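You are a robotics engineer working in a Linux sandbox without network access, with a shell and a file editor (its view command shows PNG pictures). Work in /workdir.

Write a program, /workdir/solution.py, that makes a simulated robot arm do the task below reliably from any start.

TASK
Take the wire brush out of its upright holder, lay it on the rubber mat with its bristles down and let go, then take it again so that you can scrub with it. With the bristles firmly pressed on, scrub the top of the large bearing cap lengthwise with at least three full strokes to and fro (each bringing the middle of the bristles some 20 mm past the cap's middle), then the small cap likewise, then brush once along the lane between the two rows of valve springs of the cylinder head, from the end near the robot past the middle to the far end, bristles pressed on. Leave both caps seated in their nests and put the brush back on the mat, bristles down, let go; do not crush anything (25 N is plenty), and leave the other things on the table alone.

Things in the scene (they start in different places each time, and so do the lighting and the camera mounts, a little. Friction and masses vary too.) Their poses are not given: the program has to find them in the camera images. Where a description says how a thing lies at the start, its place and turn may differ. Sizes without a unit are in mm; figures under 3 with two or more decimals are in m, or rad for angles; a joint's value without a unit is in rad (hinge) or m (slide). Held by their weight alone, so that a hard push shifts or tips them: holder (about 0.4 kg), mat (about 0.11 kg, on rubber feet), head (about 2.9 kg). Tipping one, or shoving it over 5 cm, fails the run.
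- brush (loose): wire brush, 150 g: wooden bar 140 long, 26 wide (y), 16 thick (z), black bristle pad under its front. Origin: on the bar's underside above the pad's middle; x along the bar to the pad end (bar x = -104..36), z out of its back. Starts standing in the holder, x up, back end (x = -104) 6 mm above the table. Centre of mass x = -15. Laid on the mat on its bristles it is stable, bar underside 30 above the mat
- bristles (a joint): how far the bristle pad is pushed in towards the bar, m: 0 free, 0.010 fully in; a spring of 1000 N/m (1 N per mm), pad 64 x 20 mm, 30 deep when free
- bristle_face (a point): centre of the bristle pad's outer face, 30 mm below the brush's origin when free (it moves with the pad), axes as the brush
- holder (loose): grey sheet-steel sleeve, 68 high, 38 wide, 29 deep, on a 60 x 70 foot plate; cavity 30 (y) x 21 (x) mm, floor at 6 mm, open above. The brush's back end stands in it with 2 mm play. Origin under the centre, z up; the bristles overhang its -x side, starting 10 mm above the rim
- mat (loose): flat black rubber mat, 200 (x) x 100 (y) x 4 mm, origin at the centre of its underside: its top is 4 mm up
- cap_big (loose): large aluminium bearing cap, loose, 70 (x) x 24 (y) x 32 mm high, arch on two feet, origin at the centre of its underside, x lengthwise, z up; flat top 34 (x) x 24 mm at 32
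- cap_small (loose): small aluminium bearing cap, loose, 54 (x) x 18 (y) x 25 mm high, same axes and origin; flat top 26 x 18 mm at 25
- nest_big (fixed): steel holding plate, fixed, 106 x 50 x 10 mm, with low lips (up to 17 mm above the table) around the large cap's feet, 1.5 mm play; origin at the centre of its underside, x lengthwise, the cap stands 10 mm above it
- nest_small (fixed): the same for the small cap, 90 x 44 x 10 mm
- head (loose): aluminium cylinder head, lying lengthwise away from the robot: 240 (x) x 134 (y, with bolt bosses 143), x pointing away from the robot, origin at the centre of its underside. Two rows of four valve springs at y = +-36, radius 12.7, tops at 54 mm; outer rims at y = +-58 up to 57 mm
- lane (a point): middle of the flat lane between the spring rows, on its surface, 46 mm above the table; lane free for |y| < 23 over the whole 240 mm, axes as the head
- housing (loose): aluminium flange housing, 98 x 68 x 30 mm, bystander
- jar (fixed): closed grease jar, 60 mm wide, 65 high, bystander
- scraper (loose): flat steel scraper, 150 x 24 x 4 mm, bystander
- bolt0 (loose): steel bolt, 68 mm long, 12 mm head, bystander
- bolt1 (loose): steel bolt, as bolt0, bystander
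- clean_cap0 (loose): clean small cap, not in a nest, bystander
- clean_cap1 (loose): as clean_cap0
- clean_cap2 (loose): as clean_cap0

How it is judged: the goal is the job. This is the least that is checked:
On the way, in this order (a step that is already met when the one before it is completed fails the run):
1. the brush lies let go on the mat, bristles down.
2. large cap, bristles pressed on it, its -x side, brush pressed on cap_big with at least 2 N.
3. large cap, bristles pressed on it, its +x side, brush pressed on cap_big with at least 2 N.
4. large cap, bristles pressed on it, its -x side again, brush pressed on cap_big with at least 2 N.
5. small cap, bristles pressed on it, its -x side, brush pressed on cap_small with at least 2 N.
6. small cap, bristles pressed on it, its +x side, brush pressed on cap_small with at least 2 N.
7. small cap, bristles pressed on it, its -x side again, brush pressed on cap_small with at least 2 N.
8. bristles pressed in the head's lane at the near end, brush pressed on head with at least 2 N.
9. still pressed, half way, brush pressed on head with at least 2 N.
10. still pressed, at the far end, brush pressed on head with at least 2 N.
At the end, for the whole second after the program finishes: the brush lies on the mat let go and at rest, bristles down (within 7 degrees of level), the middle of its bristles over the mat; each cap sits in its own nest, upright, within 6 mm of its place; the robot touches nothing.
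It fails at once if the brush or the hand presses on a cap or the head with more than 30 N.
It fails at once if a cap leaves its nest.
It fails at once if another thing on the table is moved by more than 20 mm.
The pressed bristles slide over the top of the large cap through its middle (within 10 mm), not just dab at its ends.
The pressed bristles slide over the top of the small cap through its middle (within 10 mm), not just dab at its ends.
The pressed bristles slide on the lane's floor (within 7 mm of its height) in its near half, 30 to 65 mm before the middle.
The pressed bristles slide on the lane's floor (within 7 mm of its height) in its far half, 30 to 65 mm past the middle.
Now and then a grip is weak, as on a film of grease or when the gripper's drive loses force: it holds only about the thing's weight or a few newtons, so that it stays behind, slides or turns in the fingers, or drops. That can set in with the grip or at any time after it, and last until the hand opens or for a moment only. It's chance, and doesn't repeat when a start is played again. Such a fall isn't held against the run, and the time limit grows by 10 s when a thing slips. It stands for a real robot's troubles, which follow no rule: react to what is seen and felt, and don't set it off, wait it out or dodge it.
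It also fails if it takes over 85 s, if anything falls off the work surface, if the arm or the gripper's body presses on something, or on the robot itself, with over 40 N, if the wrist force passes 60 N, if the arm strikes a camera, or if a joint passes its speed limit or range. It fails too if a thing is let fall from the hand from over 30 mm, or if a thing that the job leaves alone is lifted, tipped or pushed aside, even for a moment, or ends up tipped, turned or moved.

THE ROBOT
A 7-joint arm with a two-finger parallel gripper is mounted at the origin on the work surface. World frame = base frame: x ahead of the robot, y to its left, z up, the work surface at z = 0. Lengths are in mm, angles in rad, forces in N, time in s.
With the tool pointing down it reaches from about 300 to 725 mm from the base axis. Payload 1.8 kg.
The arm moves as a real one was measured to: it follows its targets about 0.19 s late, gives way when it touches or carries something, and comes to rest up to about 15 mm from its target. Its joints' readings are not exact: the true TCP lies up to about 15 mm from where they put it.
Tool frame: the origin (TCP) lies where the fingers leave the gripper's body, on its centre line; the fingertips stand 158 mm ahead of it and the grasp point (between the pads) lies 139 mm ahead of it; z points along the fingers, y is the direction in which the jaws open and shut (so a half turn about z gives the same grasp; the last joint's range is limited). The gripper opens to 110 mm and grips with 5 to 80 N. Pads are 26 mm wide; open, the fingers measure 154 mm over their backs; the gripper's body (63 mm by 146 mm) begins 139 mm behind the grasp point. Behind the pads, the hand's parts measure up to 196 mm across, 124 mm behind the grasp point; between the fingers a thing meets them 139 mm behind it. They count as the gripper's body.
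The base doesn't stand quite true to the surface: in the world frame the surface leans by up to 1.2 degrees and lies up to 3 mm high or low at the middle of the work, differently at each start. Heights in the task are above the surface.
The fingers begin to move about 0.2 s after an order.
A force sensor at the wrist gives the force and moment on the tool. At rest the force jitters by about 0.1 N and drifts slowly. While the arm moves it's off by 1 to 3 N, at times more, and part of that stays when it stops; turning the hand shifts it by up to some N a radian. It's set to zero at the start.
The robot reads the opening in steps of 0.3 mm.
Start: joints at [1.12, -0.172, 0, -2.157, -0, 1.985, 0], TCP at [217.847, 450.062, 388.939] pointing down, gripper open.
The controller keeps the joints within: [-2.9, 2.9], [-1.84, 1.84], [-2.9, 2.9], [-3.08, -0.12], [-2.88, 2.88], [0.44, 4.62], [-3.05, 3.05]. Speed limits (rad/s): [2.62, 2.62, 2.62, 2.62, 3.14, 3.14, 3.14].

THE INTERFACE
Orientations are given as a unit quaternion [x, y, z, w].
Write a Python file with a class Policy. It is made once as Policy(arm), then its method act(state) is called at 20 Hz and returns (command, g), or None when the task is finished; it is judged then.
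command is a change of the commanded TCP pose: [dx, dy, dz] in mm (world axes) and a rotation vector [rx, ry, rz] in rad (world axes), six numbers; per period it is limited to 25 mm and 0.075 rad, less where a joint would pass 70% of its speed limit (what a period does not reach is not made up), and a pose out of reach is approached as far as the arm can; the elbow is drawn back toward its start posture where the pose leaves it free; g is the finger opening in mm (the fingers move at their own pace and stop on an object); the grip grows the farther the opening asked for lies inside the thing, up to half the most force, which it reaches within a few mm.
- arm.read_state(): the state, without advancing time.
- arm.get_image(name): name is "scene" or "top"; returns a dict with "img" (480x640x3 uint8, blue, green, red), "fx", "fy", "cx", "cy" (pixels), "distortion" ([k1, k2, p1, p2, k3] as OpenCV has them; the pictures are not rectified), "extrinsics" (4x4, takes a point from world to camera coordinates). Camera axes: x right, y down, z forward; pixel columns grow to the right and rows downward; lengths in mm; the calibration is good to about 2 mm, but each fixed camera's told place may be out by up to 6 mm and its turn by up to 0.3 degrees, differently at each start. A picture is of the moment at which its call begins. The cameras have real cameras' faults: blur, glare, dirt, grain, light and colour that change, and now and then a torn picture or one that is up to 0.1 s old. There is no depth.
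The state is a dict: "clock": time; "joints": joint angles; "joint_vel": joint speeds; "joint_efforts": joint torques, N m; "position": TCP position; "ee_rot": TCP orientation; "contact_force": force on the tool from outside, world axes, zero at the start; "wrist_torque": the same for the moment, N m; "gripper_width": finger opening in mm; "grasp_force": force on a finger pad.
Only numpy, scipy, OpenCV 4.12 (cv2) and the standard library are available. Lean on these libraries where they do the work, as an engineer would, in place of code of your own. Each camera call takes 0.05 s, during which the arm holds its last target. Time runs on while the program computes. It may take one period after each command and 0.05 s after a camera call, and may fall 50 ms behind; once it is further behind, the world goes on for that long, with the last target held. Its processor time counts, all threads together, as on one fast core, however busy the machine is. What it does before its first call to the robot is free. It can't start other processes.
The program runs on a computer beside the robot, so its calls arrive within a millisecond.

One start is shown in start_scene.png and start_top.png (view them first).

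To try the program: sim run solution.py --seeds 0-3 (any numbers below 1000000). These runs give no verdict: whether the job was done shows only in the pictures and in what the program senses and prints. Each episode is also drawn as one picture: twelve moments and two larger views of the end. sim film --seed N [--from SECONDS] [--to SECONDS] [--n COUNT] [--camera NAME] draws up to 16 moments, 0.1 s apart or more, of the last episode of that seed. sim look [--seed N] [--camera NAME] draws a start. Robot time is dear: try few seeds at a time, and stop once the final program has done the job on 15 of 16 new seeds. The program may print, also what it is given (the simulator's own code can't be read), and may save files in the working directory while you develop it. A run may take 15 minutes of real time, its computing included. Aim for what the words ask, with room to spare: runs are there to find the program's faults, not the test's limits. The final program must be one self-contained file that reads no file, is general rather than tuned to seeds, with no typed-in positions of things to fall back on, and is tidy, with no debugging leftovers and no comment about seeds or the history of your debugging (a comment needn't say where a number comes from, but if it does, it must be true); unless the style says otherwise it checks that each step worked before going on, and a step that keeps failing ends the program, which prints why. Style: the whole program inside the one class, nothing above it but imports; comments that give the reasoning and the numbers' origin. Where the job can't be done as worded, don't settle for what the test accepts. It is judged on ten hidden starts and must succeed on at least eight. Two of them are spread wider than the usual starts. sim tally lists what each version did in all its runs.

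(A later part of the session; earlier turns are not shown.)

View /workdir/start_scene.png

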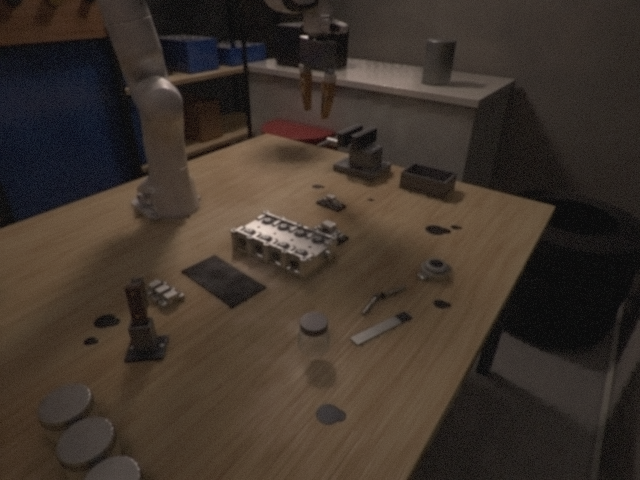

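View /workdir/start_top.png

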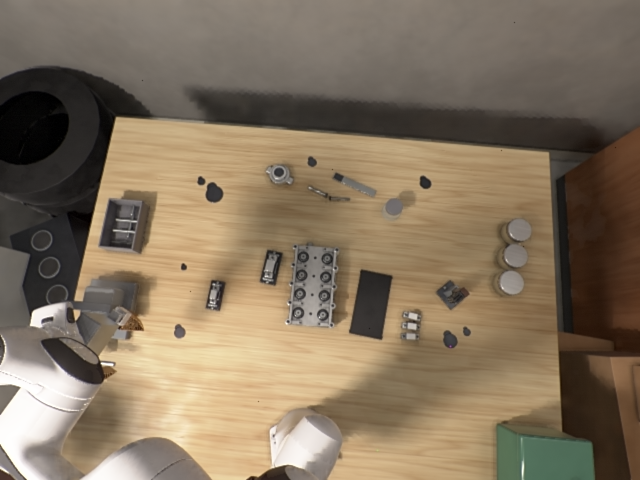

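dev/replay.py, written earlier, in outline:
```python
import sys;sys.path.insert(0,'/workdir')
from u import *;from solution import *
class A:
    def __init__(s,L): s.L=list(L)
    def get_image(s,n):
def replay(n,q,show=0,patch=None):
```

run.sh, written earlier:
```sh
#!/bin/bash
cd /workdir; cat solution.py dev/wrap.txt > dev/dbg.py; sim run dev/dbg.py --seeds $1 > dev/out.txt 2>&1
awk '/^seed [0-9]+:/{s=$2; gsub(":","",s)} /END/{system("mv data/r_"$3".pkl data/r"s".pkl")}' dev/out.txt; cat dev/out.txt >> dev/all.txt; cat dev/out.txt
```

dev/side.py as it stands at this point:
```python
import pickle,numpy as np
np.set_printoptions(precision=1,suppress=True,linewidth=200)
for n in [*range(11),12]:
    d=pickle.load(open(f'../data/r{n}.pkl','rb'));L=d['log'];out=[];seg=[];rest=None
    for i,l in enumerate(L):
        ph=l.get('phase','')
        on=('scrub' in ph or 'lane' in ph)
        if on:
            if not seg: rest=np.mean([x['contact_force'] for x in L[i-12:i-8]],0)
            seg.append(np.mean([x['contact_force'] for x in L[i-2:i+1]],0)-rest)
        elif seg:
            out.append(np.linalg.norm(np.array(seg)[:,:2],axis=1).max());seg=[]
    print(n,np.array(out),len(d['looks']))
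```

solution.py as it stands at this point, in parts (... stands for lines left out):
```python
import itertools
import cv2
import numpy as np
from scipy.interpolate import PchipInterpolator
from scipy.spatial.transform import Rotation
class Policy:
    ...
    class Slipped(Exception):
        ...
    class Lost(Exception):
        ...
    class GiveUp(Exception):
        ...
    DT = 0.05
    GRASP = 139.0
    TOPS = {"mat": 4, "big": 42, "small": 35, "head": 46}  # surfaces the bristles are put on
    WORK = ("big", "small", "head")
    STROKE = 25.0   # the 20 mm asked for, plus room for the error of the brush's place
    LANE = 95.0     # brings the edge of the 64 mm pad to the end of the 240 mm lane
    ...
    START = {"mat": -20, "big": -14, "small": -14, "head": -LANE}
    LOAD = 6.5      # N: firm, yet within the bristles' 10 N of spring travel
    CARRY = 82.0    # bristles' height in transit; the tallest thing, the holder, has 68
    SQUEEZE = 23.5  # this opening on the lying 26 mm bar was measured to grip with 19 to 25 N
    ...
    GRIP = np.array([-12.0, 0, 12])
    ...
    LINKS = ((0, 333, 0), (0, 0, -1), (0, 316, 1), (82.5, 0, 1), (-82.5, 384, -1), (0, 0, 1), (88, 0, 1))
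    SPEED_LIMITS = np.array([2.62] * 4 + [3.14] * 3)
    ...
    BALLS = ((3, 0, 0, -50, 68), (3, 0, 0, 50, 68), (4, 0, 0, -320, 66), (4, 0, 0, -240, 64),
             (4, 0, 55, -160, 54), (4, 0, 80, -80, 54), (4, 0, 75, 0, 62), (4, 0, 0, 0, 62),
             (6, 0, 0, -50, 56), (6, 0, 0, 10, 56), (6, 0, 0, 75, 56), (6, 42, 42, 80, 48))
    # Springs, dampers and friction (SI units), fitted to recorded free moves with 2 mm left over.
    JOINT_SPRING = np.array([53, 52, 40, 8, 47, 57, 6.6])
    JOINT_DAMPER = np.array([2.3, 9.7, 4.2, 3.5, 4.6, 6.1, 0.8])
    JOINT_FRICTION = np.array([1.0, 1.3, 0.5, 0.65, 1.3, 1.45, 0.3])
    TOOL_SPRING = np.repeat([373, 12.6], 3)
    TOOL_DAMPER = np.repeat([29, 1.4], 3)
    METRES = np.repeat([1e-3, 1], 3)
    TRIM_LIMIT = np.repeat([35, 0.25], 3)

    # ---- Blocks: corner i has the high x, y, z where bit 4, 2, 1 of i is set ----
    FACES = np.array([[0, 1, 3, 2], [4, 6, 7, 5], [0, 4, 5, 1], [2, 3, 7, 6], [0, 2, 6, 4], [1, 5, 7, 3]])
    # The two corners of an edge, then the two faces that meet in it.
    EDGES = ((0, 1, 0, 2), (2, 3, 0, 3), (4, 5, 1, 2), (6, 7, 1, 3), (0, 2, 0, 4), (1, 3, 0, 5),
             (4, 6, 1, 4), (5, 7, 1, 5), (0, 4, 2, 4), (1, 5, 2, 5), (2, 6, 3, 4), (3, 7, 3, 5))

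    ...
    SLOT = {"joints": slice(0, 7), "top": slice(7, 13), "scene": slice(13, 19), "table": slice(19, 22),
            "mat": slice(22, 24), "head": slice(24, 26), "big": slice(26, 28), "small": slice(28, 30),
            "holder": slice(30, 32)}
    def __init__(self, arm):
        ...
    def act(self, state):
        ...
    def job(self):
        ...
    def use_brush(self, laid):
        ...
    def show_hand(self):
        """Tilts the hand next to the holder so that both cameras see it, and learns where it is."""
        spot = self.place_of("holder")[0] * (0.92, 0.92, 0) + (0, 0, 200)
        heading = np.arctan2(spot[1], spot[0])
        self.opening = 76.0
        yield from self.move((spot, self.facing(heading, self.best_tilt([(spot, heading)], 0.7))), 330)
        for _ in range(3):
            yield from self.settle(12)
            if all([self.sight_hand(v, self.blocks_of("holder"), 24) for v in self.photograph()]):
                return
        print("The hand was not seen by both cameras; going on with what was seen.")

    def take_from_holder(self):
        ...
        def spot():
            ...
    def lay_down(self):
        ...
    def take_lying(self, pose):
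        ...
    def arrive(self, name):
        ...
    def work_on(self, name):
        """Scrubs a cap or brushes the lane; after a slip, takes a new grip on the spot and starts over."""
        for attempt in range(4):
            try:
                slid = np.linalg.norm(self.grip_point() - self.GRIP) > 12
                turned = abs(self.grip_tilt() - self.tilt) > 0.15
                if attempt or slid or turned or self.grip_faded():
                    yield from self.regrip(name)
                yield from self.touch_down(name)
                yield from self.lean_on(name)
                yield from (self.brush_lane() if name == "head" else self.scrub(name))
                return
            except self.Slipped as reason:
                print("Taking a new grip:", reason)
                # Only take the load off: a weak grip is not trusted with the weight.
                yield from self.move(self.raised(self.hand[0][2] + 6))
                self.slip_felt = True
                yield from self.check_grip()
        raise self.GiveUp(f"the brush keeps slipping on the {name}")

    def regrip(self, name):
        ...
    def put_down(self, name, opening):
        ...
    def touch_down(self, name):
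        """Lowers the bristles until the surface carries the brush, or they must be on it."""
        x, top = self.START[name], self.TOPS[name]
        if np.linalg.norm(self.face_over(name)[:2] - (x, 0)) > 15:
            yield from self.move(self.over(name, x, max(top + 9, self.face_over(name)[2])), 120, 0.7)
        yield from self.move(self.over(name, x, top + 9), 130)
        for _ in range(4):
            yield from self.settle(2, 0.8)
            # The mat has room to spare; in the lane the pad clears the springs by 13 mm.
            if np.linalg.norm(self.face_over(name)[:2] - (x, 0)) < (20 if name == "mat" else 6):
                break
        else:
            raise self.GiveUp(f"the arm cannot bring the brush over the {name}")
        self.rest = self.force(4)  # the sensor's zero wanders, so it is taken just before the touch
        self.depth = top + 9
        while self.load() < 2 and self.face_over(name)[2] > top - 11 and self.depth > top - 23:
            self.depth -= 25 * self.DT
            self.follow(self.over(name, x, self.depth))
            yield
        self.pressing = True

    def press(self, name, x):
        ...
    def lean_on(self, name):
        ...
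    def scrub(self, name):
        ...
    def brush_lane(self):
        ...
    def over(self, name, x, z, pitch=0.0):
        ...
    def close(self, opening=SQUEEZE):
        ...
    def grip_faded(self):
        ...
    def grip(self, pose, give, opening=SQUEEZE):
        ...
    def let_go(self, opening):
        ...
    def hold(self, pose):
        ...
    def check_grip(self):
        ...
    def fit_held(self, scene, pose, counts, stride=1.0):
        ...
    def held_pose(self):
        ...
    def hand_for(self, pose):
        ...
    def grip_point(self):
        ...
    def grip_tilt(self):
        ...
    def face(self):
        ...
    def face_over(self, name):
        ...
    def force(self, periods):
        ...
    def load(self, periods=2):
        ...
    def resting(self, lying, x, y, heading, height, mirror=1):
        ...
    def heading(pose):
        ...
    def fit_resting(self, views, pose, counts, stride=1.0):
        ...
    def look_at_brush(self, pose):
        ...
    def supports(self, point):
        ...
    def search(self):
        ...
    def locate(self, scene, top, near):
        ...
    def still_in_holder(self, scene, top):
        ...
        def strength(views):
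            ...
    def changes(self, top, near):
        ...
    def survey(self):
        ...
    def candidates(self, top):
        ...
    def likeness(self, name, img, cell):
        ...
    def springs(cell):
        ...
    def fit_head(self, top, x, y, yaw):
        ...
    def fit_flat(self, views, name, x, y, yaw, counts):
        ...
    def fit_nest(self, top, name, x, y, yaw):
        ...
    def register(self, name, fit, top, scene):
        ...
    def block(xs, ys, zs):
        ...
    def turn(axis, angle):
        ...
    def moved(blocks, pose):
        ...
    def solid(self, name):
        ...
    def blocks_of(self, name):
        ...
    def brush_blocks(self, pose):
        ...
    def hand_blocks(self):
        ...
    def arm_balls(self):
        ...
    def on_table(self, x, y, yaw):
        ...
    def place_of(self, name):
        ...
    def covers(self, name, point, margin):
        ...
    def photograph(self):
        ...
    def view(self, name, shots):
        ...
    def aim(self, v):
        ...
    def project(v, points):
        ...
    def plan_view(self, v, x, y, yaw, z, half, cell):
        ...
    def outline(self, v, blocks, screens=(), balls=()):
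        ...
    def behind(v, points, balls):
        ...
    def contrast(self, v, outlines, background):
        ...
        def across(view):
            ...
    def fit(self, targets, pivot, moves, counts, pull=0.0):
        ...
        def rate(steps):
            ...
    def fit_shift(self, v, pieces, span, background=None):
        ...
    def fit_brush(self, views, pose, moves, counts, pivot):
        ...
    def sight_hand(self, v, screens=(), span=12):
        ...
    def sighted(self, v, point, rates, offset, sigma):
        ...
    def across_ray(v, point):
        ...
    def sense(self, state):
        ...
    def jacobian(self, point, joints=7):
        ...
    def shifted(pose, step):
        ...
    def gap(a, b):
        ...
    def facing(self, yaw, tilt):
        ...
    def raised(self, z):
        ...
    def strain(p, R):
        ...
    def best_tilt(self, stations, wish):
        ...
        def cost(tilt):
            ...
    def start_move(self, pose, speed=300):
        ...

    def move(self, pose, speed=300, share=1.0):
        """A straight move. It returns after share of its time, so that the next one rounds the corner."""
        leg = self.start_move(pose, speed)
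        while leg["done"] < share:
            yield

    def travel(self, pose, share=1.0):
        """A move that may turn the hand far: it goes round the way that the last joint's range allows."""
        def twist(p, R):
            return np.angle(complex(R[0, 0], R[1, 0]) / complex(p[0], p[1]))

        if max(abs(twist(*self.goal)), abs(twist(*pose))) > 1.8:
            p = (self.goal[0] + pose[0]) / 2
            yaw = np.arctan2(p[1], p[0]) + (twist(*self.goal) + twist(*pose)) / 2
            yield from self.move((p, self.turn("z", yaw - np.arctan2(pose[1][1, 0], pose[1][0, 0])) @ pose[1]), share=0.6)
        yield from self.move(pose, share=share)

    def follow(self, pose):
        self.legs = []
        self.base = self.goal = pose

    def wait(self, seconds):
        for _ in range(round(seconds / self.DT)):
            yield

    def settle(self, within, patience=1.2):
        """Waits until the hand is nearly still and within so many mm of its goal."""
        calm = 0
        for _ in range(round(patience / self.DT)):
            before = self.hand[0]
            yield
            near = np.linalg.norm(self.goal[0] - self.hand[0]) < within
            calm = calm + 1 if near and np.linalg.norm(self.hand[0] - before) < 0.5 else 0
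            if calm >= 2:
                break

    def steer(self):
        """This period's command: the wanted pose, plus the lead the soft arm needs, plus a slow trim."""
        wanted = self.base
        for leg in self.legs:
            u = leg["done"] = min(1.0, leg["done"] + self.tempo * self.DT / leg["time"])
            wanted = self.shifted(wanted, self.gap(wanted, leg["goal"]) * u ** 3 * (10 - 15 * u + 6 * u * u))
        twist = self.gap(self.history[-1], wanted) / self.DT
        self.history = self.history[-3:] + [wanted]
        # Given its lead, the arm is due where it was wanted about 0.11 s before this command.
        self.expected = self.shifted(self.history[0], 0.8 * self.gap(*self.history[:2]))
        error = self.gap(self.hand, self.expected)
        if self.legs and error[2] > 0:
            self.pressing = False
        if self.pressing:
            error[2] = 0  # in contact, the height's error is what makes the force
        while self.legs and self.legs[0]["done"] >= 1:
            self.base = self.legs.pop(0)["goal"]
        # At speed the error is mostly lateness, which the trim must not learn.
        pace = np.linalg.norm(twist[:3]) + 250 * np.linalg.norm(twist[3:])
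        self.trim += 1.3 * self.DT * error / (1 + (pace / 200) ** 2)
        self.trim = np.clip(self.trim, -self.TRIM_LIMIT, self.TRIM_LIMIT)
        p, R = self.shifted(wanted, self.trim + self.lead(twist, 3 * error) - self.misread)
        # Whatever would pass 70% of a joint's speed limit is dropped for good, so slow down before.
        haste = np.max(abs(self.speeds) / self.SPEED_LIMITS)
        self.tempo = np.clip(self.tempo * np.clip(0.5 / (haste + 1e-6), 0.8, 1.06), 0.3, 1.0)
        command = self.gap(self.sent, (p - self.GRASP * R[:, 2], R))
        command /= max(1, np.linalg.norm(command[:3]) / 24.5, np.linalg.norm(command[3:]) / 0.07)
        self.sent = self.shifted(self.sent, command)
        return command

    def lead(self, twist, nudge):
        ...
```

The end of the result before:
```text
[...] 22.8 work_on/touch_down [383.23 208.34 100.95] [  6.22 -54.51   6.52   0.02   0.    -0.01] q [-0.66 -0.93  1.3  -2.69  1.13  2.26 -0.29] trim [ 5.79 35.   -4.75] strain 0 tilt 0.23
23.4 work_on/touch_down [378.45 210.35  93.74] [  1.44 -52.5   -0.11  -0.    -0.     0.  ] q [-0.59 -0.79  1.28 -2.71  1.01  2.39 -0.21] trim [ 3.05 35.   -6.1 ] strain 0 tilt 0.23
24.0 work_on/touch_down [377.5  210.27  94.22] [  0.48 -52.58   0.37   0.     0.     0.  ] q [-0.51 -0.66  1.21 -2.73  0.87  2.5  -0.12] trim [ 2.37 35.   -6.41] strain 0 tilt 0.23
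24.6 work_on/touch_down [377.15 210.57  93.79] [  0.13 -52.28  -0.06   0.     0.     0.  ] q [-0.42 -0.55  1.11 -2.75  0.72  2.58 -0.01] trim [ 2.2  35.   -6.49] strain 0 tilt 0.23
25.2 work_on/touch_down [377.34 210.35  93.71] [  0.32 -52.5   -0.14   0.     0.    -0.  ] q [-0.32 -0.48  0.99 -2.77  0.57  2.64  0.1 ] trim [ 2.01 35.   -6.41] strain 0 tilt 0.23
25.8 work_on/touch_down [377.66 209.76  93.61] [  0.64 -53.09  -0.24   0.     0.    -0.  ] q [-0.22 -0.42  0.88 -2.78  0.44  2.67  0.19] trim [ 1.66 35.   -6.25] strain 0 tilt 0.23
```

```bash
cd /workdir/dev; cat > reach.py <<'E'
from replay import *
np.set_printoptions(precision=0)
def span(p,R):
    a=p-329.5*R[:,2]-(0,0,333);al=a@R[:,2];return np.hypot(al,np.sqrt(a@a-al**2)-88)
for n in [*range(18),315,405]:
    if n<18:
        d=pickle.load(open(f'../data/s{n}.pkl','rb'));f=[('top',i) for i in (d['top']*3)]+[('scene',i) for i in d['scene']*4]
    else: f=pickle.load(open(f'../data/r{n}.pkl','rb'))['first']
    P=Policy(A(f));P.survey();st=[]
    for name,ends in (("mat",(-20,)),("big",(-25,25)),("small",(-25,25)),("head",(-95,95)),("mat",(-20,))):
        p,S=P.place_of(name);st+=[(p+S@(x+12,0,P.TOPS[name]+42),P.yaw[name]) for x in ends]
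    t=P.best_tilt(st,.25);sp=[span(p,P.facing(y,t)) for p,y in st]
    tr=[min(span((1-u)*st[i][0]*(1,1,0)+u*st[j][0]*(1,1,0)+(0,0,125),P.facing(0,max(t,.35))) for u in np.linspace(0,1,9)) for i,j in((0,1),(1,3),(3,5),(6,7))]
    print(n,*[P.place_of(k)[0][:2] for k in('head','mat','big','small','holder')],'tilt %.2f'%t,'span %.0f-%.0f'%(min(sp),max(sp)),'travel',np.array(tr))
E
python3 reach.py
```

```text
0 [597. -37.] [ 512. -210.] [550. 200.] [483. 313.] [ 536. -342.] tilt 0.25 span 352-541 travel [332. 388. 319. 369.]
1 [540. 148.] [ 483. -248.] [641. 301.] [495. 369.] [ 552. -352.] tilt 0.25 span 323-588 travel [342. 441. 301. 358.]
2 [544.  38.] [ 486. -241.] [576. 189.] [462. 323.] [ 638. -328.] tilt 0.25 span 298-487 travel [329. 384. 274. 361.]
3 [629.  14.] [ 452. -185.] [523. 172.] [556. 289.] [ 606. -325.] tilt 0.25 span 319-569 travel [283. 356. 356. 302.]
4 [657.  31.] [ 452. -206.] [575. 353.] [389. 406.] [ 579. -370.] tilt 0.25 span 332-602 travel [294. 409. 350. 316.]
5 [488.  13.] [ 506. -169.] [471. 164.] [605. 242.] [ 630. -328.] tilt 0.25 span 245-532 travel [289. 308. 222. 347.]
6 [461.   8.] [ 419. -276.] [415. 168.] [573. 340.] [ 591. -235.] tilt 0.15 span 254-574 travel [223. 263. 197. 320.]
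7 [600. -73.] [ 400. -251.] [540. 190.] [589. 322.] [ 571. -226.] tilt 0.25 span 312-555 travel [269. 377. 336. 302.]
8 [512. -14.] [ 457. -180.] [669. 169.] [336. 294.] [ 520. -302.] tilt 0.25 span 268-564 travel [307. 290. 225. 307.]
9 [466. 106.] [ 526. -139.] [607. 299.] [445. 306.] [ 562. -325.] tilt 0.22 span 249-562 travel [348. 364. 218. 350.]
10 [458. 124.] [423. -95.] [398. 315.] [581. 348.] [ 588. -377.] tilt 0.22 span 246-562 travel [227. 337. 217. 248.]
11 [ 518. -101.] [ 405. -289.] [559. 249.] [605. 332.] [ 414. -413.] tilt 0.25 span 292-567 travel [277. 422. 267. 329.]
12 [599. 108.] [ 503. -119.] [340. 340.] [509. 393.] [ 497. -380.] tilt 0.25 span 343-550 travel [246. 330. 342. 323.]
13 [640. 135.] [ 575. -102.] [569. 393.] [412. 175.] [ 630. -322.] tilt 0.25 span 279-595 travel [376. 262. 262. 390.]
14 [604. 168.] [416. -66.] [541. 332.] [408. 167.] [ 503. -269.] tilt 0.25 span 247-569 travel [231. 256. 256. 231.]
15 [444.  48.] [602. -94.] [451. 201.] [495. 324.] [ 567. -335.] tilt 0.11 span 250-505 travel [303. 303. 182. 365.]
16 [435. 159.] [ 493. -146.] [501. 352.] [361. 325.] [ 595. -377.] tilt 0.18 span 247-514 travel [299. 328. 212. 316.]
17 [486. -16.] [ 383. -245.] [451. 275.] [492. 360.] [ 579. -327.] tilt 0.22 span 255-496 travel [220. 347. 220. 289.]
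315 [466.  78.] [537. -97.] [658. 210.] [561. 403.] [ 514. -295.] tilt 0.18 span 252-588 travel [353. 491. 209. 353.]
405 [677. -86.] [ 362. -236.] [374. 260.] [672. 228.] [ 582. -390.] tilt 0.25 span 278-621 travel [175. 283. 412. 263.]
```

```bash
cd /workdir && cp solution.py dev/v16.py && python3 - <<'E'
s=open('solution.py').read()
def rep(a,b):
    global s
    assert s.count(a)==1,a
    s=s.replace(a,b)
a=s.index("    def travel(self");b=s.index("    def follow(self")
s=s[:a]+'''    def travel(self, pose, share=1.0):
        """A long move. It turns the way that the last joint's range allows, and bends around the base."""
        def twist(p, R):
            return np.angle(complex(R[0, 0], R[1, 0]) / complex(p[0], p[1]))

        step = self.gap(self.goal, pose)
        p, R = max((self.shifted(self.goal, u * step) for u in (0.3, 0.5, 0.7)), key=lambda via: self.strain(*via))
        far_turn = max(abs(twist(*self.goal)), abs(twist(*pose))) > 1.8
        if far_turn:
            p = (self.goal[0] + pose[0]) / 2
            yaw = np.arctan2(p[1], p[0]) + (twist(*self.goal) + twist(*pose)) / 2
            R = self.turn("z", yaw - np.arctan2(pose[1][1, 0], pose[1][0, 0])) @ pose[1]
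        # The nearest place further out at which the elbow does not fold up.
        outward = p * (1, 1, 0) / np.hypot(p[0], p[1])
        detour = min(range(0, 300, 10), key=lambda d: self.strain(p + d * outward, R) + 0.1 * d)
        if far_turn or detour > 20:
            yield from self.move((p + detour * outward, R), share=0.6)
        yield from self.move(pose, share=share)
        # If a limit has swallowed part of the move, let the trim make it up before the hand goes down.
        for _ in range(80):
            if np.linalg.norm(self.expected[0] - self.hand[0]) < 20:
                return
            yield
        raise self.GiveUp("the arm does not follow")

'''+s[b:]
rep("yield from self.move((spot, self.facing(heading, self.best_tilt([(spot, heading)], 0.7))), 330)","yield from self.travel((spot, self.facing(heading, self.best_tilt([(spot, heading)], 0.7))))")
rep("    TRIM_LIMIT = np.repeat([35, 0.25], 3)\n","    TRIM_LIMIT = np.repeat([150, 0.4], 3)  # wide, since the trim also makes up for dropped commands\n")
rep('''        self.trim += 1.3 * self.DT * error / (1 + (pace / 200) ** 2)
''','''        if np.linalg.norm(self.force(2)) < 12:  # nor must it wind up against an obstacle
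            self.trim += 1.3 * self.DT * error / (1 + (pace / 200) ** 2)
''')
rep('''f"the arm cannot bring the brush over the {name}"''','''f"the arm cannot bring the brush to its place ({name})"''')
rep('''f"the brush keeps slipping on the {name}"''','''f"the brush keeps slipping ({name})"''')
open('solution.py','w').write(s)
E
cd dev; ./run.sh 405-405 | grep -v -e '~hand' -e lean; python3 - <<'E'
from replay import *
np.set_printoptions(precision=2)
d=pickle.load(open('../data/r405.pkl','rb'));P=Policy(None)
for l in d['log'][370:450:6]:
    print('%.1f'%l['clock'],l['phase'][-18:],l['hand'][0],P.gap(l['exp'],l['hand'])[:3],'q',l['joints'],'trim',l['trim'][:3],'strain %.0f'%P.strain(*l['want']))
L=d['log'];print('q4 min',min(l['joints'][3] for l in L),'trim max',np.abs([l['trim'] for l in L]).max(0),'F',max(np.linalg.norm(l['contact_force']) for l in L))
E
```

```text
seed 405: ran (56.73 s, 0.33 s of it while the program computed)
  peaks (forces smoothed over 0.04 s; joint_speed as a share of its limit): {'wrist_N': 8.76, 'joint_speed': 0.53}
  printed:
    0.68  > show_hand/travel
    4.53  > take_from_holder
    10.33  > lay_down
    14.93  > look_at_brush
    15.23  ~brush [4.7 4.5 0. ] [-0.   0.   2.7] 0.39 0.27
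    15.23  ~brush [ 3.   1.4 -1.2] [-0.9 -0.  -2.3] 0.36 0.27
    15.23  > take_lying
    17.68  > use_brush/arrive
    20.98  ~brush [ 3.8  0.  -5.2] [-0.   1.2 -0. ] 0.39 0.18
    23.03  ~touch big [ 1.9  0.2 -6.1] 2.34
    Scrubbed the big cap with 4.3 to 7.4 N.
    29.43 WORK big x -25.13 26.48 |y| 2.55 F [4.1 6.2 7.5] lev -3.88 -5.95 grip 21.00 [-16.   -0.   16.2]
    32.03  ~brush [-1.5  0.  -0.6] [-0.   0.5  0. ] 0.52 0.20
    34.13  ~touch small [ 1.2 -0.7 -4.2] 2.48
    Scrubbed the small cap with 4.5 to 7.0 N.
    40.58 WORK small x -23.40 27.37 |y| 2.16 F [4.4 6.1 7.2] lev -1.73 -4.58 grip 20.98 [-14.6  -0.   16.6]
    43.23  ~brush [ 0.6 -0.   0.6] [0. 0. 0.] 0.52 0.20
    45.23  ~touch head [ 0.8 -1.  -3.9] 2.53
    Brushed the lane with 5.2 to 6.6 N.
    48.73 WORK head x -91.97 96.51 |y| 1.90 F [5.  6.  6.8] lev -1.17 -1.45 grip 21.25 [-15.2   0.   16. ]
    51.83  ~brush [-0.3 -0.  -0.9] [-0.   1.2 -0. ] 0.56 0.24
    53.88  ~touch mat [-0.8 -1.3 -4.6] 3.21
    54.38  > look_at_brush
    54.68  ~brush [-1.2  3.  -0. ] [-0.  -0.   0.9] 0.39 0.26
    54.68  ~brush [10.1  3.6 -4.1] [-0.7  0.  -1.7] 0.33 0.23
    54.68  > 
    Done: the brush stands on the mat.
    END 55.4 5b93b6 [ 0.1 -0.1  0.2 -0.4  1.2 -0.4 -0.1] [-1.3  0.5  0.1]
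seed 405 drawn, picture: /workdir/pics/film_89_405.png
1 run
19.8 rush/arrive/travel [406.01 103.9  123.19] [ 3.04 -9.77  0.58] q [-0.2  -0.58  0.65 -2.94  0.54  2.76 -0.14] trim [-3.04  4.25  3.13] strain 10
20.1 rush/arrive/travel [381.99 205.57 126.31] [ 3.28 -7.73  3.69] q [-0.13 -0.62  0.9  -2.89  0.57  2.75  0.16] trim [-3.39  5.39  2.88] strain 0
20.4 rush/arrive/travel [365.74 262.09 123.44] [-2.06  4.03  0.83] q [-0.13 -0.6   1.04 -2.82  0.54  2.74  0.32] trim [-3.38  5.07  1.99] strain 0
20.7 /arrive/check_grip [366.38 259.46 120.5 ] [-1.05 -0.11 -2.11] q [-0.13 -0.58  1.02 -2.83  0.51  2.76  0.34] trim [-2.59  4.35  2.57] strain 0
21.2 work_on/touch_down [365.91 258.62 119.26] [-2.21 -1.13 -1.69] q [-0.11 -0.56  0.99 -2.83  0.46  2.77  0.37] trim [-1.83  4.7   3.68] strain 0
21.5 work_on/touch_down [369.62 267.22 107.03] [-6.02  5.54  4.5 ] q [-0.16 -0.42  0.95 -2.74  0.34  2.7   0.4 ] trim [-0.73  4.06  2.94] strain 0
21.8 work_on/touch_down [381.02 263.98  94.74] [ 2.4   1.54 -0.48] q [-0.19 -0.3   0.91 -2.69  0.22  2.69  0.44] trim [-0.17  2.34  2.15] strain 0
22.1 work_on/touch_down [380.83 259.62  93.82] [ 2.21 -2.82 -1.41] q [-0.15 -0.29  0.85 -2.7   0.17  2.7   0.48] trim [-1.31  3.17  2.86] strain 0
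22.4 work_on/touch_down [379.68 262.19  95.4 ] [ 1.06 -0.25  0.17] q [-0.09 -0.28  0.8  -2.7   0.13  2.7   0.51] trim [-1.88  3.53  2.91] strain 0
22.7 work_on/touch_down [379.88 261.63  88.3 ] [ 1.19 -0.81  0.32] q [-0.06 -0.25  0.76 -2.71  0.07  2.73  0.56] trim [-2.34  3.7   2.53] strain 0
23.0 work_on/touch_down [379.92 262.4   80.7 ] [ 1.15 -0.05  0.23] q [-0.03 -0.22  0.72 -2.71  0.    2.76  0.61] trim [-2.68  3.93  2.59] strain 0
23.3 sh/work_on/lean_on [382.79 263.92  77.3 ] [3.95 1.46 5.43] q [-0.   -0.19  0.69 -2.71 -0.07  2.78  0.66] trim [-3.77  3.59  2.59] strain 0
23.6 rush/work_on/scrub [383.59 264.45  76.04] [6.89 2.14 8.6 ] q [ 0.04 -0.18  0.64 -2.71 -0.11  2.79  0.69] trim [-5.69  2.87  2.59] strain 0
23.9 rush/work_on/scrub [373.47 262.96  77.61] [ 5.55  1.29 10.96] q [ 0.11 -0.21  0.58 -2.74 -0.1   2.79  0.7 ] trim [-8.61  2.26  2.59] strain 0
q4 min -2.951642695728995 trim max [16.72  5.72  6.31  0.01  0.02  0.01] F 9.222024481562336
```

```bash
cd /workdir && sim film --seed 401 --from 30.4 --to 36.4 --n 16 && python3 - <<'E'
import cv2,glob,os,numpy as np
f=max(glob.glob('pics/part_*401.png'),key=os.path.getmtime);m=cv2.imread(f);print(m.shape)
h,w=m.shape[0]//4,m.shape[1]//4
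t=[cv2.resize(m[i*h+int(.3*h):i*h+int(.52*h),j*w+int(.4*w):j*w+int(.62*w)],None,fx=6,fy=6,interpolation=cv2.INTER_CUBIC) for i in range(4) for j in range(4)]
t=[np.clip(a*1.4,0,255).astype(np.uint8) for a in t]
cv2.imwrite('dev/a.png',np.vstack([np.hstack(t[i*4:i*4+4]) for i in range(4)]))
E
```

View /workdir/dev/a.png

```text
picture: /workdir/pics/part_6_401.png
(900, 1200, 3)
```

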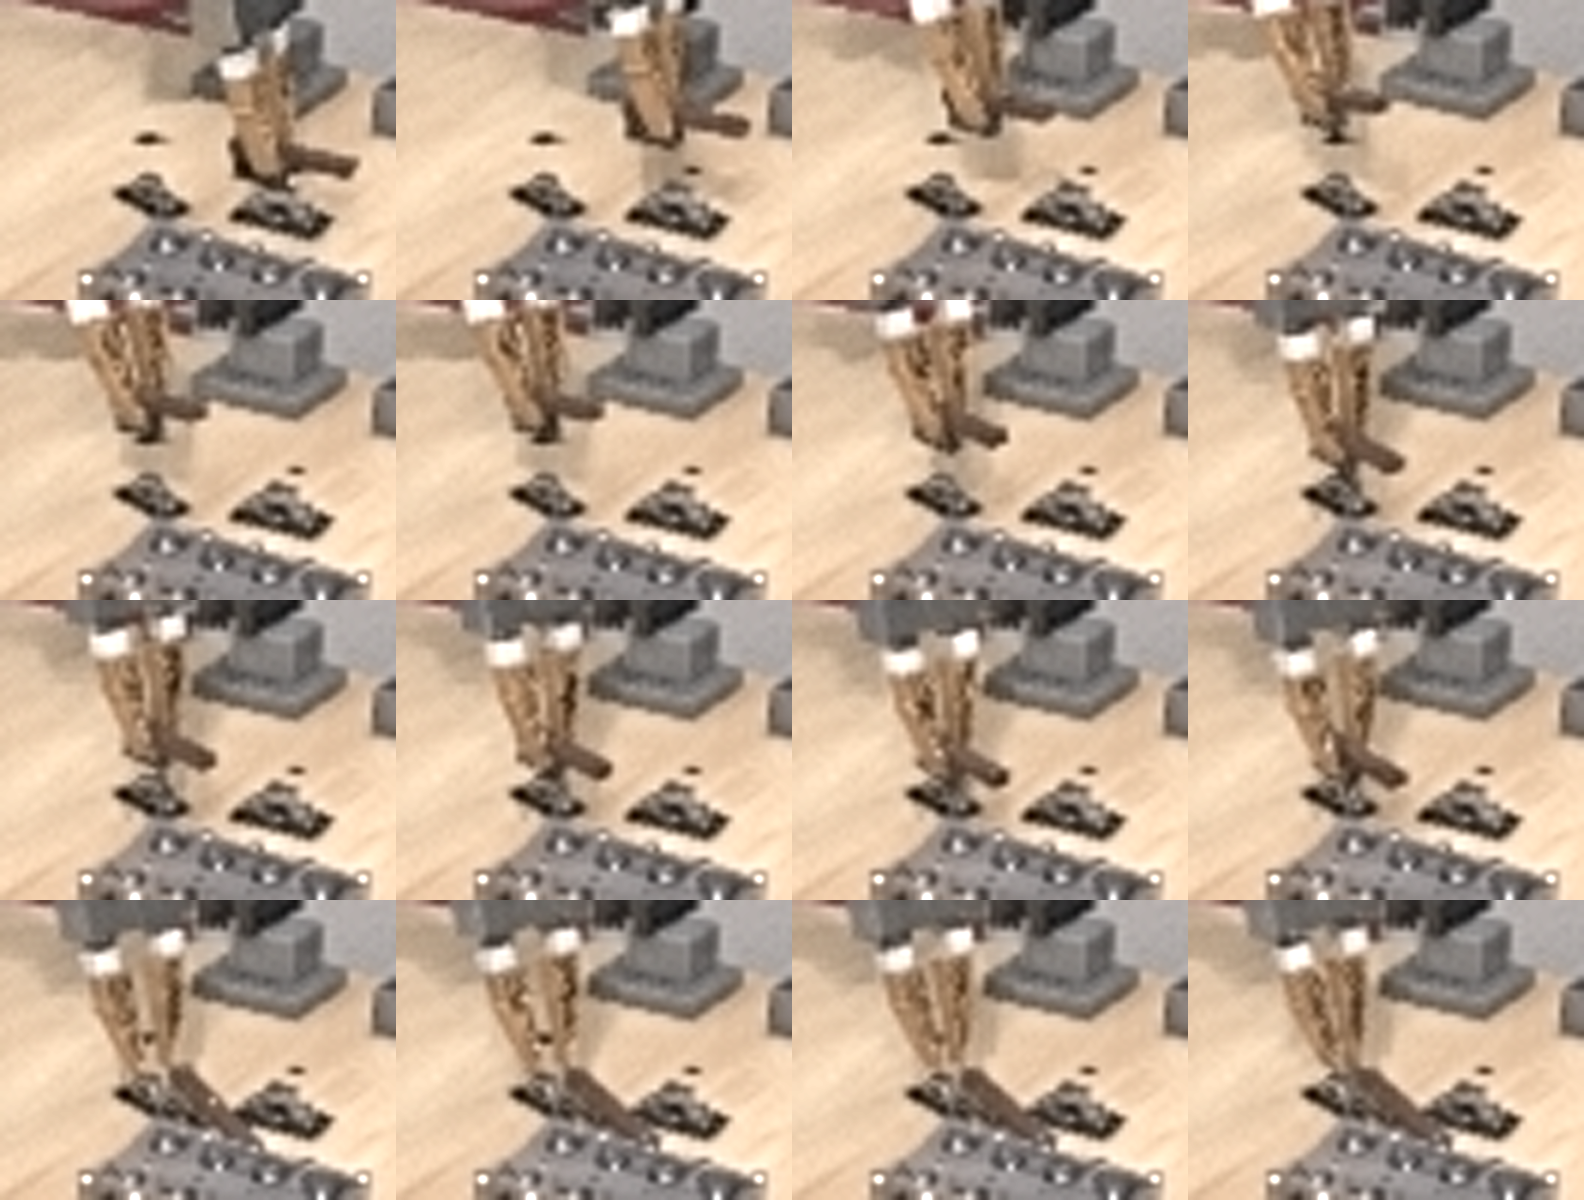

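```bash
cd /workdir && md5sum solution.py; awk 'length>125' solution.py; sim run solution.py --seeds 500-504 | tee dev/final3.txt | grep -v -e printed -e drawn
```

```text
31d3dd0cefb5926251bda4760c6ad182  solution.py
seed 500: ran (52.91 s, 0.46 s of it while the program computed)
  peaks (forces smoothed over 0.04 s; joint_speed as a share of its limit): {'wrist_N': 8.24, 'joint_speed': 0.57}
    Scrubbed the big cap with 4.6 to 7.2 N.
    Scrubbed the small cap with 4.5 to 6.8 N.
    Brushed the lane with 5.6 to 6.7 N.
    Done: the brush stands on the mat.
seed 501: ran (56.36 s, 0.46 s of it while the program computed)
  peaks (forces smoothed over 0.04 s; joint_speed as a share of its limit): {'wrist_N': 7.15, 'joint_speed': 0.63}
    The grip is weak; trying again.
    Scrubbed the big cap with 4.4 to 7.5 N.
    Scrubbed the small cap with 4.7 to 7.5 N.
    Brushed the lane with 5.1 to 6.6 N.
    Done: the brush stands on the mat.
seed 502: ran (56.83 s, 0.43 s of it while the program computed)
  peaks (forces smoothed over 0.04 s; joint_speed as a share of its limit): {'wrist_N': 7.92, 'joint_speed': 0.51}
    The grip is weak; trying again.
    Scrubbed the big cap with 4.8 to 6.9 N.
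    Scrubbed the small cap with 4.9 to 7.5 N.
    Brushed the lane with 5.1 to 6.4 N.
    Done: the brush stands on the mat.
seed 503: ran (53.66 s, 0.61 s of it while the program computed)
  peaks (forces smoothed over 0.04 s; joint_speed as a share of its limit): {'wrist_N': 7.85, 'joint_speed': 0.56}
    Scrubbed the big cap with 4.6 to 7.1 N.
    Scrubbed the small cap with 5.0 to 7.0 N.
    Brushed the lane with 5.5 to 7.2 N.
    Done: the brush stands on the mat.
seed 504: ran (52.95 s, 0.55 s of it while the program computed)
  peaks (forces smoothed over 0.04 s; joint_speed as a share of its limit): {'wrist_N': 8.2, 'joint_speed': 0.56}
    Scrubbed the big cap with 4.7 to 7.1 N.
    Scrubbed the small cap with 4.3 to 6.8 N.
    Brushed the lane with 5.1 to 6.9 N.
    Done: the brush stands on the mat.
5 run
```

```bash
cd /workdir && sim run solution.py --seeds 505-510 | tee -a dev/final3.txt | grep -v -e printed -e drawn
```

```text
seed 505: ran (53.65 s, 0.25 s of it while the program computed)
  peaks (forces smoothed over 0.04 s; joint_speed as a share of its limit): {'wrist_N': 7.6, 'joint_speed': 0.61}
    Scrubbed the big cap with 4.6 to 6.9 N.
    Scrubbed the small cap with 4.1 to 6.8 N.
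    Brushed the lane with 5.4 to 6.5 N.
    Done: the brush stands on the mat.
seed 506: ran (50.16 s, 0.61 s of it while the program computed)
  peaks (forces smoothed over 0.04 s; joint_speed as a share of its limit): {'wrist_N': 8.01, 'joint_speed': 0.57}
    Scrubbed the big cap with 4.7 to 7.1 N.
    Scrubbed the small cap with 4.9 to 7.1 N.
    Brushed the lane with 5.2 to 6.8 N.
    Done: the brush stands on the mat.
seed 507: ran (52.59 s, 0.49 s of it while the program computed)
  peaks (forces smoothed over 0.04 s; joint_speed as a share of its limit): {'wrist_N': 8.34, 'joint_speed': 0.63}
    Scrubbed the big cap with 4.6 to 6.8 N.
    Scrubbed the small cap with 4.5 to 7.3 N.
    Brushed the lane with 5.3 to 6.4 N.
    Done: the brush stands on the mat.
seed 508: ran (53.78 s, 0.53 s of it while the program computed)
  peaks (forces smoothed over 0.04 s; joint_speed as a share of its limit): {'wrist_N': 7.6, 'joint_speed': 0.58}
    Scrubbed the big cap with 4.5 to 7.1 N.
    Scrubbed the small cap with 4.7 to 7.2 N.
    Brushed the lane with 5.4 to 7.4 N.
    Done: the brush stands on the mat.
seed 509: ran (51.58 s, 0.38 s of it while the program computed)
  peaks (forces smoothed over 0.04 s; joint_speed as a share of its limit): {'wrist_N': 8.53, 'joint_speed': 0.64}
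    Scrubbed the big cap with 4.9 to 7.4 N.
    Scrubbed the small cap with 4.3 to 6.6 N.
    Brushed the lane with 5.2 to 6.3 N.
    Done: the brush stands on the mat.
seed 510: ran (53.73 s, 0.28 s of it while the program computed)
  peaks (forces smoothed over 0.04 s; joint_speed as a share of its limit): {'wrist_N': 8.97, 'joint_speed': 0.56}
    Scrubbed the big cap with 4.3 to 7.4 N.
    Scrubbed the small cap with 4.7 to 6.9 N.
    Brushed the lane with 5.3 to 6.9 N.
    Done: the brush stands on the mat.
6 run
```

```bash
cd /workdir && sim run solution.py --seeds 511-515 | tee -a dev/final3.txt | grep -v -e printed -e drawn; sim tally | tail -6; python3 - <<'E'
import cv2,numpy as np,glob
ims=[]
for n in range(500,516):
    m=cv2.imread(glob.glob(f'/workdir/pics/film_*_{n}.png')[0])[675:,600:][130:400,100:460]
    m=cv2.resize(m,None,fx=1.4,fy=1.4,interpolation=cv2.INTER_CUBIC);cv2.putText(m,str(n),(5,22),0,.8,(0,255,255),2);ims.append(m)
cv2.imwrite('/workdir/dev/a.png',np.vstack([np.hstack(ims[i:i+4]) for i in range(0,16,4)]))
E
md5sum solution.py; grep -niE 'seed|debug|todo|open\(' solution.py; grep -nE '^[^ #]' solution.py; grep -n '#' solution.py | sed -n 1,200p | grep -iE 'measured|seen|fitted|runs'
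```

View /workdir/dev/a.png

```text
seed 511: ran (55.94 s, 0.29 s of it while the program computed)
  peaks (forces smoothed over 0.04 s; joint_speed as a share of its limit): {'wrist_N': 7.85, 'joint_speed': 0.51}
    The grip is weak; trying again.
    Scrubbed the big cap with 4.8 to 8.3 N.
    Scrubbed the small cap with 4.4 to 7.1 N.
    Brushed the lane with 5.3 to 6.7 N.
    Done: the brush stands on the mat.
seed 512: ran (52.69 s, 0.39 s of it while the program computed)
  peaks (forces smoothed over 0.04 s; joint_speed as a share of its limit): {'wrist_N': 8.55, 'joint_speed': 0.55}
    Scrubbed the big cap with 4.4 to 7.5 N.
    Scrubbed the small cap with 4.5 to 7.0 N.
    Brushed the lane with 5.4 to 6.6 N.
    Done: the brush stands on the mat.
seed 513: ran (52.42 s, 0.37 s of it while the program computed)
  peaks (forces smoothed over 0.04 s; joint_speed as a share of its limit): {'wrist_N': 6.99, 'joint_speed': 0.5}
    Scrubbed the big cap with 4.5 to 6.9 N.
    Scrubbed the small cap with 4.6 to 6.8 N.
    Brushed the lane with 5.2 to 7.2 N.
    Done: the brush stands on the mat.
seed 514: ran (53.55 s, 0.5 s of it while the program computed)
  peaks (forces smoothed over 0.04 s; joint_speed as a share of its limit): {'wrist_N': 8.05, 'joint_speed': 0.56}
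    Scrubbed the big cap with 4.4 to 6.9 N.
    Scrubbed the small cap with 4.9 to 6.8 N.
    Brushed the lane with 5.4 to 7.1 N.
    Done: the brush stands on the mat.
seed 515: ran (52.15 s, 0.25 s of it while the program computed)
  peaks (forces smoothed over 0.04 s; joint_speed as a share of its limit): {'wrist_N': 7.77, 'joint_speed': 0.59}
    Scrubbed the big cap with 4.4 to 6.8 N.
    Scrubbed the small cap with 4.9 to 7.1 N.
    Brushed the lane with 5.2 to 6.3 N.
    Done: the brush stands on the mat.
5 run
version 15, dev/dbg.py: 1 runs, on seeds 315; peak wrist force 8 N, highest fall 0 mm, largest shift of a thing to be left alone 0 mm
version 16, solution.py: 12 runs, on seeds 315,400-410; peak wrist force 9 N, highest fall 3 mm, largest shift of a thing to be left alone 2 mm
version 17, dev/dbg.py: 1 runs, on seeds 8; peak wrist force 8 N, highest fall 0 mm, largest shift of a thing to be left alone 0 mm
version 18, dev/dbg.py: 1 runs, on seeds 405; peak wrist force 9 N, highest fall 0 mm, largest shift of a thing to be left alone 0 mm
version 19, dev/dbg.py: 1 runs, on seeds 405; peak wrist force 9 N, highest fall 0 mm, largest shift of a thing to be left alone 0 mm
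version 20, solution.py as it stands: 16 runs, on seeds 500-515; peak wrist force 9 N, highest fall 0 mm, largest shift of a thing to be left alone 1 mm
31d3dd0cefb5926251bda4760c6ad182  solution.py
1:import itertools
3:import cv2
4:import numpy as np
5:from scipy.interpolate import PchipInterpolator
6:from scipy.spatial.transform import Rotation
9:class Policy:
42:    SQUEEZE = 23.5  # this opening on the lying 26 mm bar was measured to grip with 19 to 25 N
55:    # Springs, dampers and friction (SI units), fitted to recorded free moves with 2 mm left over.
82:        # Part of the joints' error recurs at every start: this is the filter's mean result over 11 runs.
101:        self.slip_felt = False  # since the brush was last measured in the hand
213:            # Here the same opening was measured to grip about 6 N harder; half a mm takes that off.
236:        # Down to about 8 N: the grip was measured to fall by 12 N per mm of opening.
361:        # Plain scrubbing was measured to drag with 3 N at most.
477:            # A ratio, as dirt on the lens lowers all scores. True fits were measured at 1.7 to 2.5 and
672:            # True fits were seen to score 0.79 or more for the head and 0.39 or more for the rest; dirt on
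777:                # From the side, a nest's low edge runs into its shadow.
```

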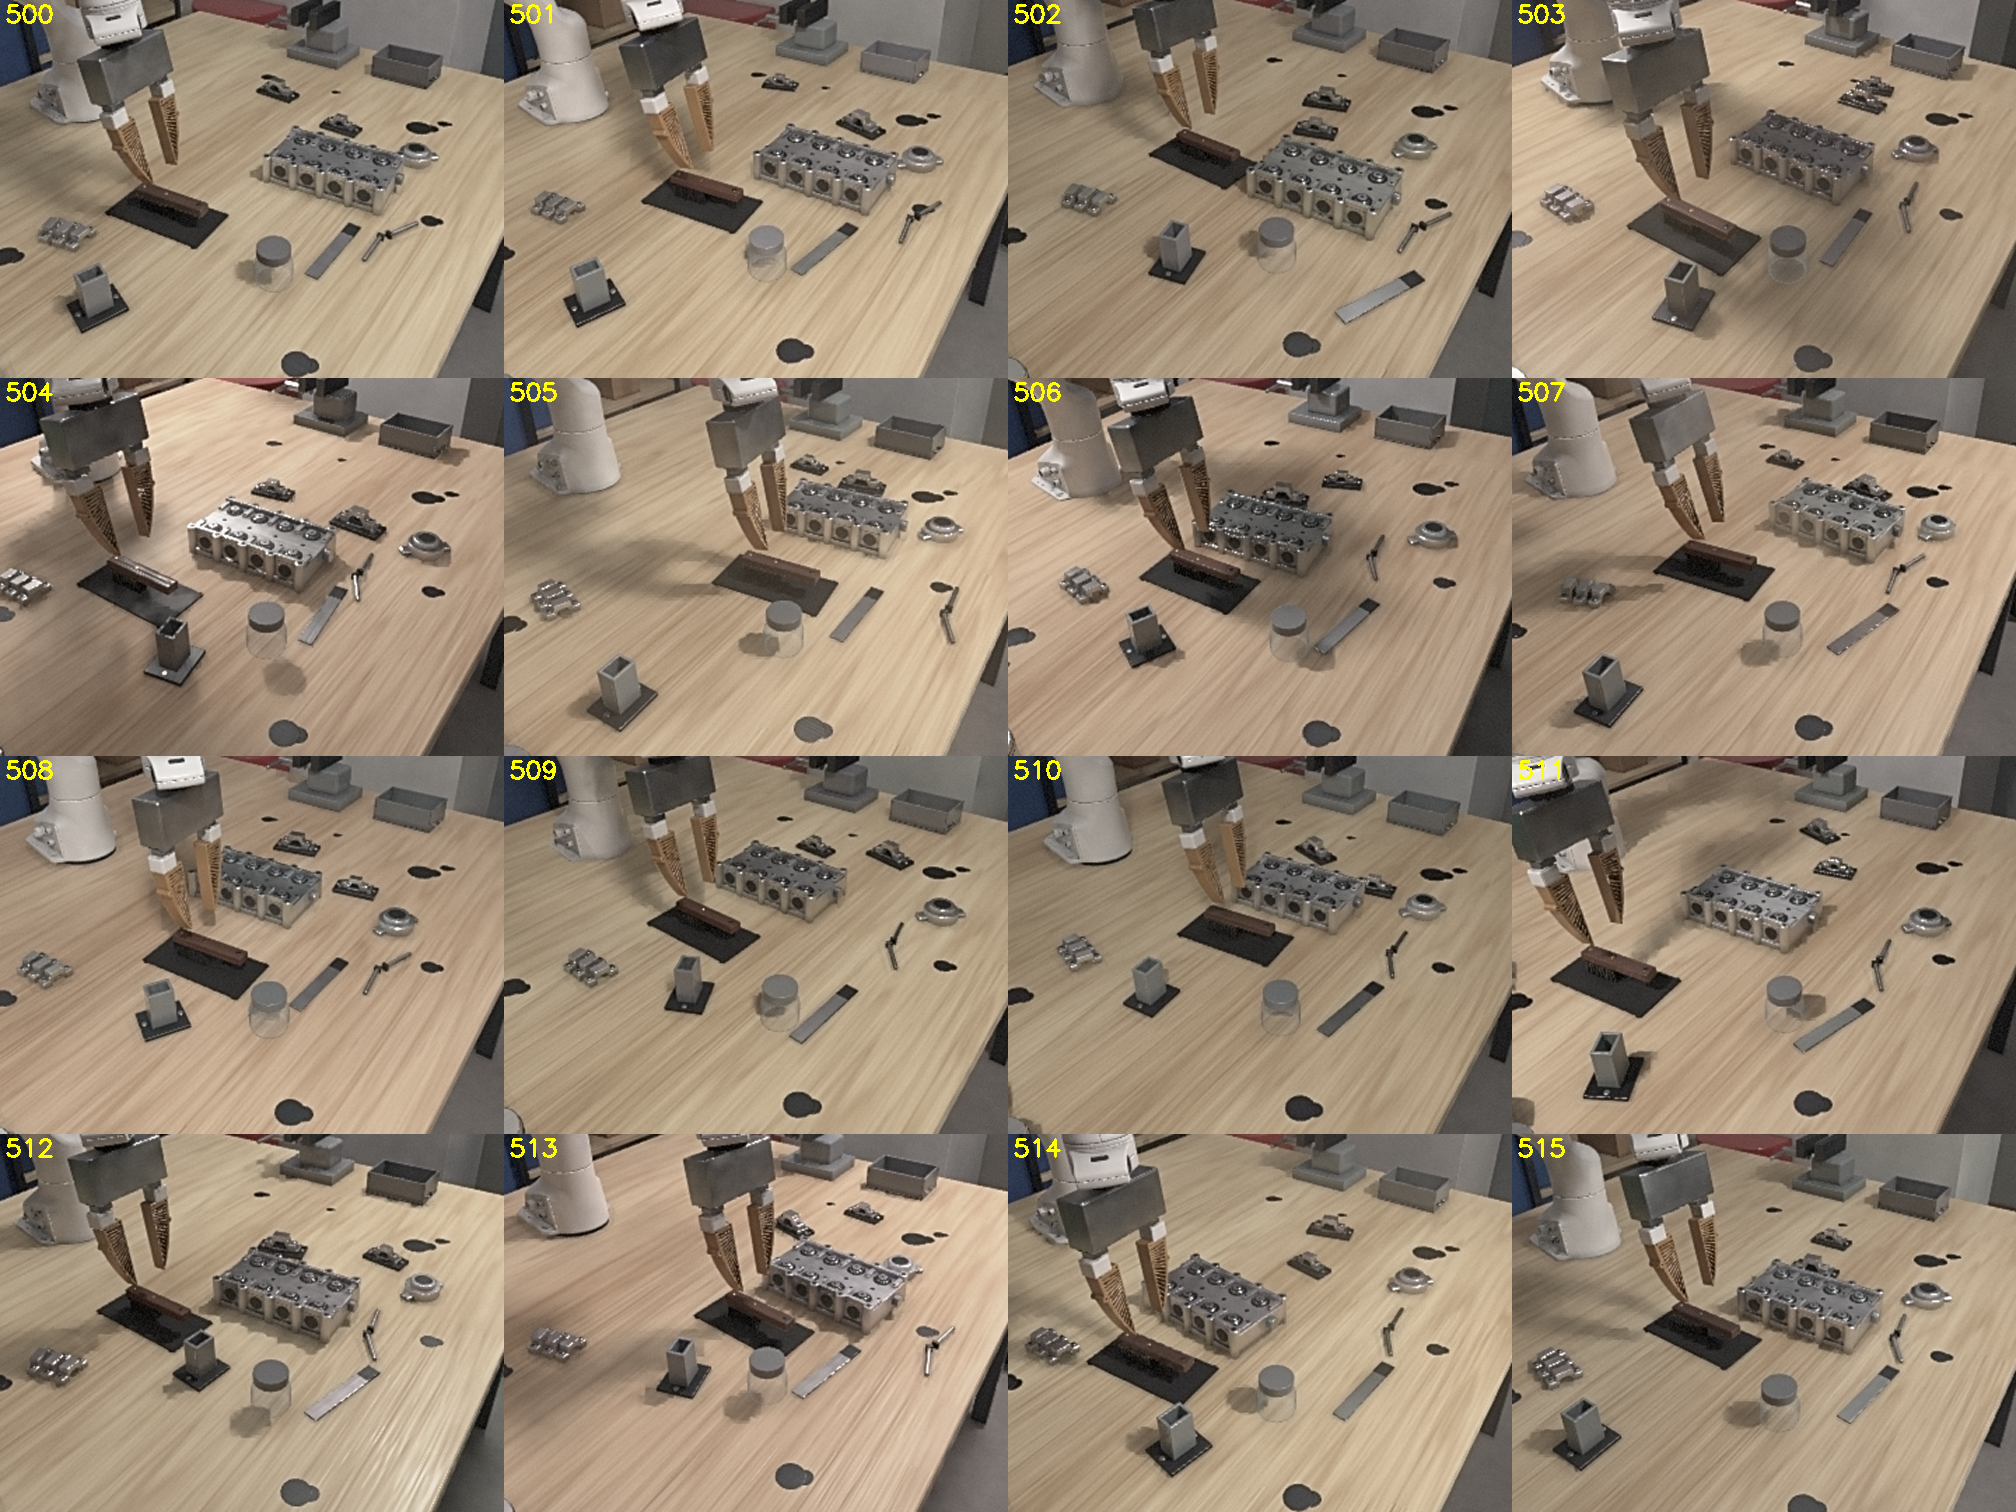

